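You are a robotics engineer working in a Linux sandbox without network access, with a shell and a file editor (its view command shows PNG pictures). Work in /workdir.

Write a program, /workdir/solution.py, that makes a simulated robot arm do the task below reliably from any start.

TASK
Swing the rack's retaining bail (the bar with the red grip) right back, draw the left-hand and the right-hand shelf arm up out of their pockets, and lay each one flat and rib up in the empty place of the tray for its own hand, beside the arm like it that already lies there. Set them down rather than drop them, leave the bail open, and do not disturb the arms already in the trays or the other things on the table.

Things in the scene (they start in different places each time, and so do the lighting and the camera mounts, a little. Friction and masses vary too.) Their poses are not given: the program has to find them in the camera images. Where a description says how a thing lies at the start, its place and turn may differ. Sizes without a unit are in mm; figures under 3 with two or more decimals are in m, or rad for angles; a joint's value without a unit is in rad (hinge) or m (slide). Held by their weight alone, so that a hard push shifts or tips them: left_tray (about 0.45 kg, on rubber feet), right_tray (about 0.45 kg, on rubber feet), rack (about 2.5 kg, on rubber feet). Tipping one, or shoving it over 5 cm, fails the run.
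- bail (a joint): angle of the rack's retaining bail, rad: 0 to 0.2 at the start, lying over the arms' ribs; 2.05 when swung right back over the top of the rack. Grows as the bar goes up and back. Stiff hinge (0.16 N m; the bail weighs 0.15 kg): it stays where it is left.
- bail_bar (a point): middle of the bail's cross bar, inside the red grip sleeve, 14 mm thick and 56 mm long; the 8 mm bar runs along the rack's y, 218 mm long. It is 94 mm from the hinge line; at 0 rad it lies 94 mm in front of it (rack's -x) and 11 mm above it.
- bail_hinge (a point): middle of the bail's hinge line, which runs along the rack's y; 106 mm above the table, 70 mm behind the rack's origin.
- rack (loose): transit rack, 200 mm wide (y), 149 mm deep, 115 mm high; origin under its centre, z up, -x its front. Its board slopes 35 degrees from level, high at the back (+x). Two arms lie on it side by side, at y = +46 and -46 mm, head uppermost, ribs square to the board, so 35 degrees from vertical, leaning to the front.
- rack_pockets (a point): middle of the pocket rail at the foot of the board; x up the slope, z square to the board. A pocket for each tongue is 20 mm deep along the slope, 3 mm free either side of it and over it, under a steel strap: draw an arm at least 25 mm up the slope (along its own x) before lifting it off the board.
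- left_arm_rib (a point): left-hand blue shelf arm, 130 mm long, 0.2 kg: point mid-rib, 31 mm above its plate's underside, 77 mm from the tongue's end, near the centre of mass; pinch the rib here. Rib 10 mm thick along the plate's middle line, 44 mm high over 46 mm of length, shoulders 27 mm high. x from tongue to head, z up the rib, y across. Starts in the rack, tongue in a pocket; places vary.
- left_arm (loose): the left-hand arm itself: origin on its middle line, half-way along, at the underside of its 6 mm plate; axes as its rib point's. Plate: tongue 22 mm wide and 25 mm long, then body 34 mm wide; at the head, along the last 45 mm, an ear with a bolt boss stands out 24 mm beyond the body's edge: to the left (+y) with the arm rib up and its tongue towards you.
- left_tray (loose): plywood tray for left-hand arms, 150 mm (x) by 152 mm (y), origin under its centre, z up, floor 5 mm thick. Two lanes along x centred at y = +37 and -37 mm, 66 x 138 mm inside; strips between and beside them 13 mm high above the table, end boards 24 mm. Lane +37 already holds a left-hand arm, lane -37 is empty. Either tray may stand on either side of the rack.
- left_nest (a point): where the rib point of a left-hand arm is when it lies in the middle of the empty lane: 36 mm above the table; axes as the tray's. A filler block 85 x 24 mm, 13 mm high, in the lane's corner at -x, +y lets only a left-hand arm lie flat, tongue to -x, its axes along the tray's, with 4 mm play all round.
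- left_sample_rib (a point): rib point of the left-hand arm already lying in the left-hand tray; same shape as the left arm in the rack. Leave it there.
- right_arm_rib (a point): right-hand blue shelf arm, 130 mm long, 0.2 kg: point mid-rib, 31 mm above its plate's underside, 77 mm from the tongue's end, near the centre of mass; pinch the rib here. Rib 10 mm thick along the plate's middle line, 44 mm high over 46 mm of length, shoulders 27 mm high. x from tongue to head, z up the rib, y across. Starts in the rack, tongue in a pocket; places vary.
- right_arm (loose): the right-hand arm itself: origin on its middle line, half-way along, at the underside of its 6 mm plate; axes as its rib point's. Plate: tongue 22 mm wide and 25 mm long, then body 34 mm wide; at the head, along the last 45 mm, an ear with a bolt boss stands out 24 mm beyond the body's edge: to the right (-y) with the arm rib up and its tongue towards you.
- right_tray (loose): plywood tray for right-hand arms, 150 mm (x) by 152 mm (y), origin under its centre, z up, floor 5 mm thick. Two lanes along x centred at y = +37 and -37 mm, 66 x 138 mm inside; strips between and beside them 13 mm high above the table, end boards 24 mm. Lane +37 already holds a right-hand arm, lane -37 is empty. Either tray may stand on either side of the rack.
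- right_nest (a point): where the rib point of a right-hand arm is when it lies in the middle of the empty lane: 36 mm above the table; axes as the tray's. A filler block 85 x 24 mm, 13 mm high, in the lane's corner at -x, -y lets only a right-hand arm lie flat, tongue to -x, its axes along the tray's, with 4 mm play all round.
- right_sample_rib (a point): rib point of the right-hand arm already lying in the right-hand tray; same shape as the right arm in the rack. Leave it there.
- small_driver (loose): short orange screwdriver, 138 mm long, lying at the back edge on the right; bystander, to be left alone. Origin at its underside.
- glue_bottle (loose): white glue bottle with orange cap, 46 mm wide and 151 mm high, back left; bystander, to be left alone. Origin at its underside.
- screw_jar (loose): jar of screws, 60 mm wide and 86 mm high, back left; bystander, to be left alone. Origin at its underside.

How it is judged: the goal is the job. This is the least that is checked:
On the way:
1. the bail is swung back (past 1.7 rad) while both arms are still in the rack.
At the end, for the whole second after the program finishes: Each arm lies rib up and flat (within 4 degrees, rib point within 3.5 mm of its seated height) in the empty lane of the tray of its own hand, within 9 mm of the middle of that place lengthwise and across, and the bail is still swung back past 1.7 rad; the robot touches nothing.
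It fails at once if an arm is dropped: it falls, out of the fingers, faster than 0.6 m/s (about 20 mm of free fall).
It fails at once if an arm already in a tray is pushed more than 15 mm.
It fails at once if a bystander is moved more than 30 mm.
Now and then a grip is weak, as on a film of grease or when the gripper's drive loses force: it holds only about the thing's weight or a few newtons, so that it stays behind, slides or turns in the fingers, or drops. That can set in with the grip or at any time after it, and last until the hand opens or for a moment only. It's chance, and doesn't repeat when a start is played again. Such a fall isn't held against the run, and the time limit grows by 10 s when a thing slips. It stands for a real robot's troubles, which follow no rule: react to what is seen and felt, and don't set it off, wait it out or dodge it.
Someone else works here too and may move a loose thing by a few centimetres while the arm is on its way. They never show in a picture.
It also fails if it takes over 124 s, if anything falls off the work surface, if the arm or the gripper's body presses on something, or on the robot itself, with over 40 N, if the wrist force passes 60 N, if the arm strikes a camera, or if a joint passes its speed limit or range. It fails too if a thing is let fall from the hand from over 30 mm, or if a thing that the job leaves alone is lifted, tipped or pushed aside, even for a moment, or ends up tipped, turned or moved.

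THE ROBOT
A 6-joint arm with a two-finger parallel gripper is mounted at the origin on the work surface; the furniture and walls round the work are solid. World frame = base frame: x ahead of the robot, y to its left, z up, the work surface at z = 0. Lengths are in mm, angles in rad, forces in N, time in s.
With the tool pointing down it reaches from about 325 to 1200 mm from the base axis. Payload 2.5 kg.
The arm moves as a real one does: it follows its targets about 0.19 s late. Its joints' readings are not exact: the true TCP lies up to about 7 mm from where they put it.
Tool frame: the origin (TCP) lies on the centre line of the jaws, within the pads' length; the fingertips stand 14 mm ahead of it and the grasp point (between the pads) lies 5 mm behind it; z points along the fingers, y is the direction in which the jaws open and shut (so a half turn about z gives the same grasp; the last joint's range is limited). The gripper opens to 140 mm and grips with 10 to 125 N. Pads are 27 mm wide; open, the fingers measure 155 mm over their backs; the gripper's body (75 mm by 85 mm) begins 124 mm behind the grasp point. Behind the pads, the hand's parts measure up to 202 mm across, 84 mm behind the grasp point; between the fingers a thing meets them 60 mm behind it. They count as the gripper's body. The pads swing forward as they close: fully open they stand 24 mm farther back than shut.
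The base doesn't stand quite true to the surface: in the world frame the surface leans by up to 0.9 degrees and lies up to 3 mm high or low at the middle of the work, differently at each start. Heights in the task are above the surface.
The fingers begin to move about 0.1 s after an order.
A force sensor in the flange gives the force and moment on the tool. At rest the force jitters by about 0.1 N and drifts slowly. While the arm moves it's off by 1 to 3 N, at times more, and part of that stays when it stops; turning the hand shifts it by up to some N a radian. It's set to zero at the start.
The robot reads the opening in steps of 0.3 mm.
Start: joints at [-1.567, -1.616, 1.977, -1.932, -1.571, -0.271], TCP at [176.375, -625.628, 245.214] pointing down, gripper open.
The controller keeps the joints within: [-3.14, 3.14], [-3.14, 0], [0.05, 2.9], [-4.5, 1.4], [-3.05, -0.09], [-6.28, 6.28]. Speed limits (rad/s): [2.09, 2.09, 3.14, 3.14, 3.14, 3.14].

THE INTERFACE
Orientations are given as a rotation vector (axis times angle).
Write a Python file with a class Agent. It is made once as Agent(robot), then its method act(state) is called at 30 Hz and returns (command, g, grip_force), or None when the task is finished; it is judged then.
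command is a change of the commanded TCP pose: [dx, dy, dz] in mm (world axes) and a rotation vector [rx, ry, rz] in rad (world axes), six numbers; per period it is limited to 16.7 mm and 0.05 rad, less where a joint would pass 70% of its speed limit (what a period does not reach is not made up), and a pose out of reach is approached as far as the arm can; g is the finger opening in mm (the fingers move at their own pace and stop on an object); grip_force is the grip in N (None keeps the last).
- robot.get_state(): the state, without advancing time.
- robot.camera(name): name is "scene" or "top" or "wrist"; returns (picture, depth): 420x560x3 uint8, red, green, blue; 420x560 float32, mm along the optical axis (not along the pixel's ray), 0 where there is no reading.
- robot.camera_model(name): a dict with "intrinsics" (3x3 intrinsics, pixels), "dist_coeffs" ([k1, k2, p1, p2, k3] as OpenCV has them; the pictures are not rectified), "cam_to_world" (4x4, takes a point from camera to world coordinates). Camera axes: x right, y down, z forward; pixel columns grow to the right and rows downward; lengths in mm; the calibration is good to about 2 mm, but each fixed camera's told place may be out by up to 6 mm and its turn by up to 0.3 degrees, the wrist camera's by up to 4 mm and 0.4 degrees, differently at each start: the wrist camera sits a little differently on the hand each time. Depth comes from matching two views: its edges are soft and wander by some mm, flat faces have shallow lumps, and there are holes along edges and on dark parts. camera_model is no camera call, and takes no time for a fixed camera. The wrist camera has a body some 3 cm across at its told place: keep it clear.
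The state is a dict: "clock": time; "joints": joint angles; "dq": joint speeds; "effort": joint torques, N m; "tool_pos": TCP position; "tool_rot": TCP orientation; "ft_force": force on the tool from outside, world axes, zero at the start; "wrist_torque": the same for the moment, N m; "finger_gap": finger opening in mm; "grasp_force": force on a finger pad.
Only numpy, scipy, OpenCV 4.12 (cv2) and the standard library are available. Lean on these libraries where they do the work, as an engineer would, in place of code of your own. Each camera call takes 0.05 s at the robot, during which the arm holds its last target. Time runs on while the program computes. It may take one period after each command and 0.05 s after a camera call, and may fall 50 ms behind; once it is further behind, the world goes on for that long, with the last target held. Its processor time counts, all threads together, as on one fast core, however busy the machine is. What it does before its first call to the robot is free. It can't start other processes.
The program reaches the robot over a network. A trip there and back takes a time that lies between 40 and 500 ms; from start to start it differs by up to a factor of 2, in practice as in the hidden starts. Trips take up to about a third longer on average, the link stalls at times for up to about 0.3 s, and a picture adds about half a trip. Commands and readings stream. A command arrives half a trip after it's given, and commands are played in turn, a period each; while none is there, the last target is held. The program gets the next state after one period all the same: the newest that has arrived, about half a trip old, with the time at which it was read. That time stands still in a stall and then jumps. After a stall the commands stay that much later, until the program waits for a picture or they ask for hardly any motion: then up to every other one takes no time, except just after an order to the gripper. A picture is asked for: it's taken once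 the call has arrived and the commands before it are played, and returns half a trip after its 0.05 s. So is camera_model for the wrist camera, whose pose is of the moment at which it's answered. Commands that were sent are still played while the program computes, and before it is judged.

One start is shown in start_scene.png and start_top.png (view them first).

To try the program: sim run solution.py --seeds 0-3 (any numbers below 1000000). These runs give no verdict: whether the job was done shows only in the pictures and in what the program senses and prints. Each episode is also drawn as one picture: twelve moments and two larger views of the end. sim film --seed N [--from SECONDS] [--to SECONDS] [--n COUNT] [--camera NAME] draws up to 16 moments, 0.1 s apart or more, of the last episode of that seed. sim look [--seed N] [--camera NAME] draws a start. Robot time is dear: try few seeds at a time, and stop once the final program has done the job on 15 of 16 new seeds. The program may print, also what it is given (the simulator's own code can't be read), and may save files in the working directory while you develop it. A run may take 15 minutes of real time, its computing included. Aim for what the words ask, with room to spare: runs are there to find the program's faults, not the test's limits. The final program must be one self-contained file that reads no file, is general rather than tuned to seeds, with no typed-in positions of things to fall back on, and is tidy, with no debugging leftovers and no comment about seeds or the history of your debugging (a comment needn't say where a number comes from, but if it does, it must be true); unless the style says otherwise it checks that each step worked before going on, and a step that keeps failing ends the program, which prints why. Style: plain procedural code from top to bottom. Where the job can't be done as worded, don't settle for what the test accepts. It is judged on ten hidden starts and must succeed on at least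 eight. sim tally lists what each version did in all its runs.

View /workdir/start_scene.png

View /workdir/start_top.png

```bash
cd /workdir; ls -la; sim --help; sim run --help; sim film --help; sim look --help; nproc; python3 -c "import numpy,scipy,cv2,sys;print(numpy.__version__,scipy.__version__,cv2.__version__,sys.version)"; python3 -c "import matplotlib"
```

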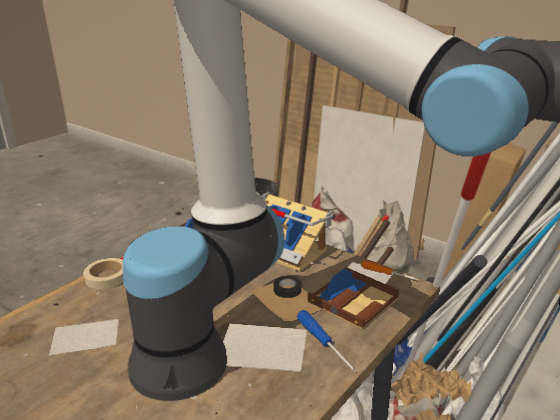

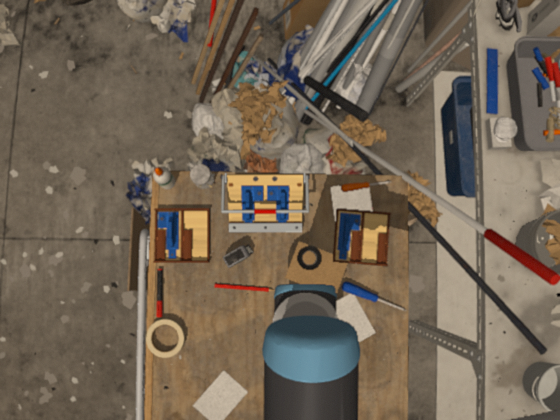

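```text
total 676
drwxr-xr-x  3 agent agent   4096 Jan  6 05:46 .
drwxr-xr-x 23 root  root    4096 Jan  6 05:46 ..
drwxr-xr-x  2 agent agent   4096 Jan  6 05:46 pics
-rw-r--r--  1 agent agent 326068 Jan  1  1970 start_scene.png
-rw-r--r--  1 agent agent 352232 Jan  1  1970 start_top.png
usage: sim [-h] {run,look,film,tally} ...

positional arguments:
  {run,look,film,tally}

options:
  -h, --help            show this help message and exit
usage: sim run [-h] [--seeds SEEDS] [--film] program

positional arguments:
  program

options:
  -h, --help     show this help message and exit
  --seeds SEEDS
  --film
usage: sim film [-h] [--seed SEED] [--from START] [--to STOP] [--n N]
                [--camera CAMERA]

options:
  -h, --help       show this help message and exit
  --seed SEED
  --from START
  --to STOP
  --n N
  --camera CAMERA
usage: sim look [-h] [--seed SEED] [--camera CAMERA]

options:
  -h, --help       show this help message and exit
  --seed SEED
  --camera CAMERA
4
2.3.5 1.16.1 4.12.0 3.13.15 (main, Aug  5 2026, 12:25:43) [GCC 15.3.0]
Traceback (most recent call last):
  File "<string>", line 1, in <module>
    import matplotlib
ModuleNotFoundError: No module named 'matplotlib'
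```

```bash
cd /workdir; mkdir -p dev; cat > dev/p0.py <<'E'
import numpy as np, pickle, time
class Agent:
    def __init__(s, robot):
        s.r=robot; s.n=0
    def act(s, st):
        if s.n==0:
            d={'st':st}
            for c in ('scene','top','wrist'):
                t=s.r.get_state()['clock']
                d[c]=(s.r.camera(c), s.r.camera_model(c))
                print(c,t,s.r.get_state()['clock'],d[c][1])
            print(st)
            pickle.dump(d,open('/workdir/dev/d0_%d.pkl'%int(time.time()*1000%1e7),'wb'))
        s.n+=1
        if s.n>3: return None
        return np.zeros(6),140,None
E
sim run dev/p0.py --seeds 0; ls dev pics; sim look --seed 1 --camera top; sim look --seed 2 --camera wrist
```

```text
seed 0: ran (4.22 s)
  peaks (forces smoothed over 0.04 s; joint_speed as a share of its limit): {'wrist_N': 0.03, 'joint_speed': 0.0}
  printed:
    scene 0.0 0.4917 {'intrinsics': array([[548.81413413,   0.        , 285.99598394],
           [  0.        , 548.81413413, 213.29552477],
           [  0.        ,   0.        ,   1.        ]]), 'dist_coeffs': array([0.04760314, 0.        , 0.        , 0.        , 0.        ]), 'cam_to_world': array([[ 6.03069529e-01, -3.70317251e-01,  7.06521250e-01,
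            -5.46200840e+02],
           [-7.96849650e-01, -2.39061592e-01,  5.54869526e-01,
            -7.10778640e+02],
           [-3.65756629e-02, -8.97616115e-01, -4.39257933e-01,
             7.21311832e+02],
           [ 0.00000000e+00,  0.00000000e+00,  0.00000000e+00,
             1.00000000e+00]])}
    top 0.4917 1.1917 {'intrinsics': array([[512.0170784 ,   0.        , 280.38999792],
           [  0.        , 512.0170784 , 210.75413847],
           [  0.        ,   0.        ,   1.        ]]), 'dist_coeffs': array([-0.10995127,  0.        ,  0.        ,  0.        ,  0.        ]), 'cam_to_world': array([[ 2.65652815e-03, -9.93747143e-01,  1.11622394e-01,
             3.22049928e+02],
           [-9.99975663e-01, -1.91977771e-03,  6.70734483e-03,
             8.95280173e+01],
           [-6.45111458e-03, -1.11637495e-01, -9.93728058e-01,
             1.41387520e+03],
           [ 0.00000000e+00,  0.00000000e+00,  0.00000000e+00,
             1.00000000e+00]])}
    wrist 1.1917 2.425 {'intrinsics': array([[462.97775285,   0.        , 280.75877557],
           [  0.        , 462.97775285, 206.19316032],
           [  0.        ,   0.        ,   1.        ]]), 'dist_coeffs': array([-0.10101831,  0.        ,  0.        ,  0.        ,  0.        ]), 'cam_to_world': array([[-9.62427777e-01, -2.64932254e-01, -5.95287818e-02,
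             1.73959108e+02],
           [-2.71537590e-01,  9.39284586e-01,  2.09789905e-01,
            -7.03210703e+02],
           [ 3.34354875e-04,  2.18071934e-01, -9.75932641e-01,
             4.55320589e+02],
           [ 0.00000000e+00,  0.00000000e+00,  0.00000000e+00,
             1.00000000e+00]])}
    {'clock': 0.0, 'joints': array([-1.5670029 , -1.61630139,  1.97740551, -1.93189904, -1.57080012,
           -0.27100757]), 'dq': array([ 0.00085065, -0.00034581, -0.00185242, -0.00060117, -0.00139994,
           -0.00029148]), 'effort': array([-2.50863842e-01, -3.91832854e+01, -4.49291453e+01, -4.31548966e+00,
           -5.82984864e-03,  7.67540153e-03]), 'tool_pos': array([ 176.37320915, -625.62465183,  245.21076848]), 'tool_rot': array([ 2.50477198e+00, -1.89623686e+00, -6.06507410e-06]), 'ft_force': array([0., 0., 0.]), 'wrist_torque': array([-2.79766816e-05, -3.93640848e-04,  2.38117443e-04]), 'grasp_force': 0.0, 'finger_gap': 139.92}
seed 0 drawn, picture: /workdir/pics/film_1_0.png
1 run
dev:
d0_4438856.pkl
p0.py

pics:
film_1_0.png
picture: /workdir/pics/look_1.png
picture: /workdir/pics/look_2.png
```

View /workdir/pics/film_1_0.png

View /workdir/pics/look_1.png

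View /workdir/pics/look_2.png

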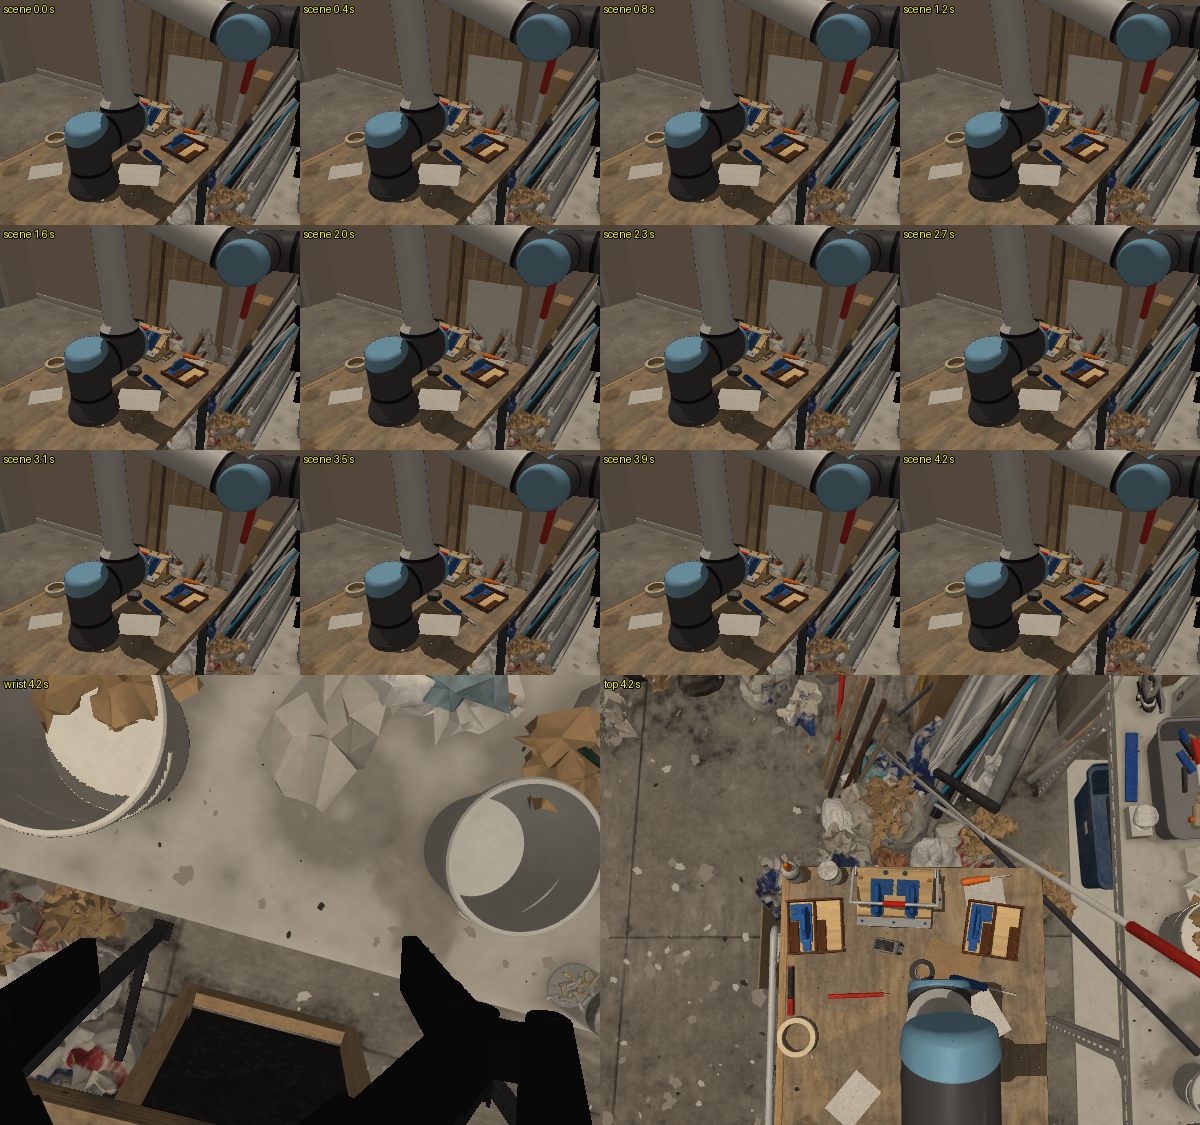

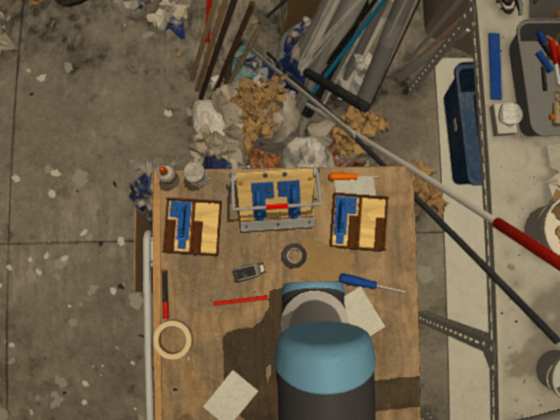

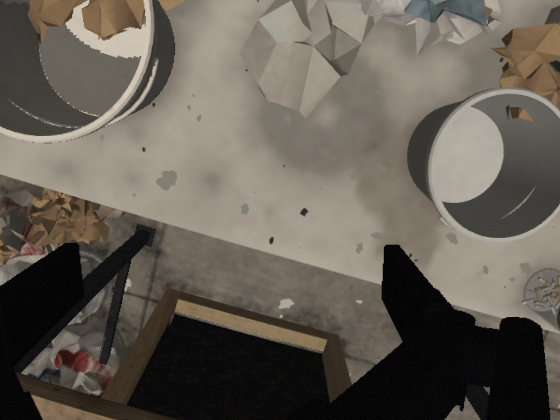

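```bash
cd /workdir; cat > dev/u.py <<'E'
import numpy as np, cv2, pickle
from scipy.spatial.transform import Rotation as Rot
def cloud(dep,m):
    h,w=dep.shape
    uv=np.stack(np.meshgrid(np.arange(w),np.arange(h)),-1).reshape(-1,1,2).astype(np.float64)
    n=cv2.undistortPoints(uv,m['intrinsics'],m['dist_coeffs']).reshape(h,w,2)
    P=np.dstack([n*dep[...,None],dep])
    T=m['cam_to_world']
    return P@T[:3,:3].T+T[:3,3]
def cm(z,lo,hi,ok=None):
    a=cv2.applyColorMap(np.clip((z-lo)/(hi-lo)*255,0,255).astype(np.uint8),cv2.COLORMAP_TURBO)
    if ok is not None: a[~ok]=0
    return a
E
cat > dev/a0.py <<'E'
from u import *
import glob
d=pickle.load(open(glob.glob('d0_*')[0],'rb'))
(im,dep),m=d['top']
P=cloud(dep,m)
a=np.hstack([im[...,::-1],cm(P[...,2],-100,700,dep>0)])
b=np.hstack([cv2.resize(im[150:290,140:420,::-1],None,fx=2,fy=2),cv2.resize(cm(P[...,2],-10,130,dep>0)[150:290,140:420],None,fx=2,fy=2,interpolation=0)])
cv2.imwrite('o.png',np.vstack([a,b]))
for v,u in [(180,170),(180,410),(400,170),(400,410),(210,273),(235,200),(238,365),(200,490),(300,490),(100,490),(220,500),(100,330),(300,155)]: print(v,u,P[v,u].round())
st=d['st'];R=Rot.from_rotvec(st['tool_rot']).as_matrix();print(R)
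T=d['wrist'][1]['cam_to_world'];print(R.T@T[:3,:3],R.T@(T[:3,3]-st['tool_pos']))
E
cd dev; python3 a0.py
```

View /workdir/dev/o.png

```text
180 170 [544. 380. 136.]
180 410 [ 322.   90. 1414.]
400 170 [-35. 395.  16.]
400 410 [ -36. -254.    5.]
210 273 [ 322.   90. 1414.]
235 200 [411. 317.  29.]
238 365 [ 404. -132.   21.]
200 490 [ 322.   90. 1414.]
300 490 [ 190. -753. -662.]
100 490 [ 838. -550.  -92.]
220 500 [ 460. -541.  -45.]
100 330 [1035. -107. -693.]
300 155 [ 322.   90. 1414.]
[[ 2.71355402e-01 -9.62479218e-01 -3.79518719e-06]
 [-9.62479218e-01 -2.71355402e-01  1.38383009e-06]
 [-2.36175225e-06  3.27727903e-06 -1.00000000e+00]]
[[ 1.89310812e-04 -9.75933207e-01 -2.18069575e-01]
 [ 9.99999927e-01  1.12556650e-04  3.64392995e-04]
 [-3.31078043e-04 -2.18069628e-01  9.75933157e-01]] [  74.0193862    23.37760449 -210.10991905]
```

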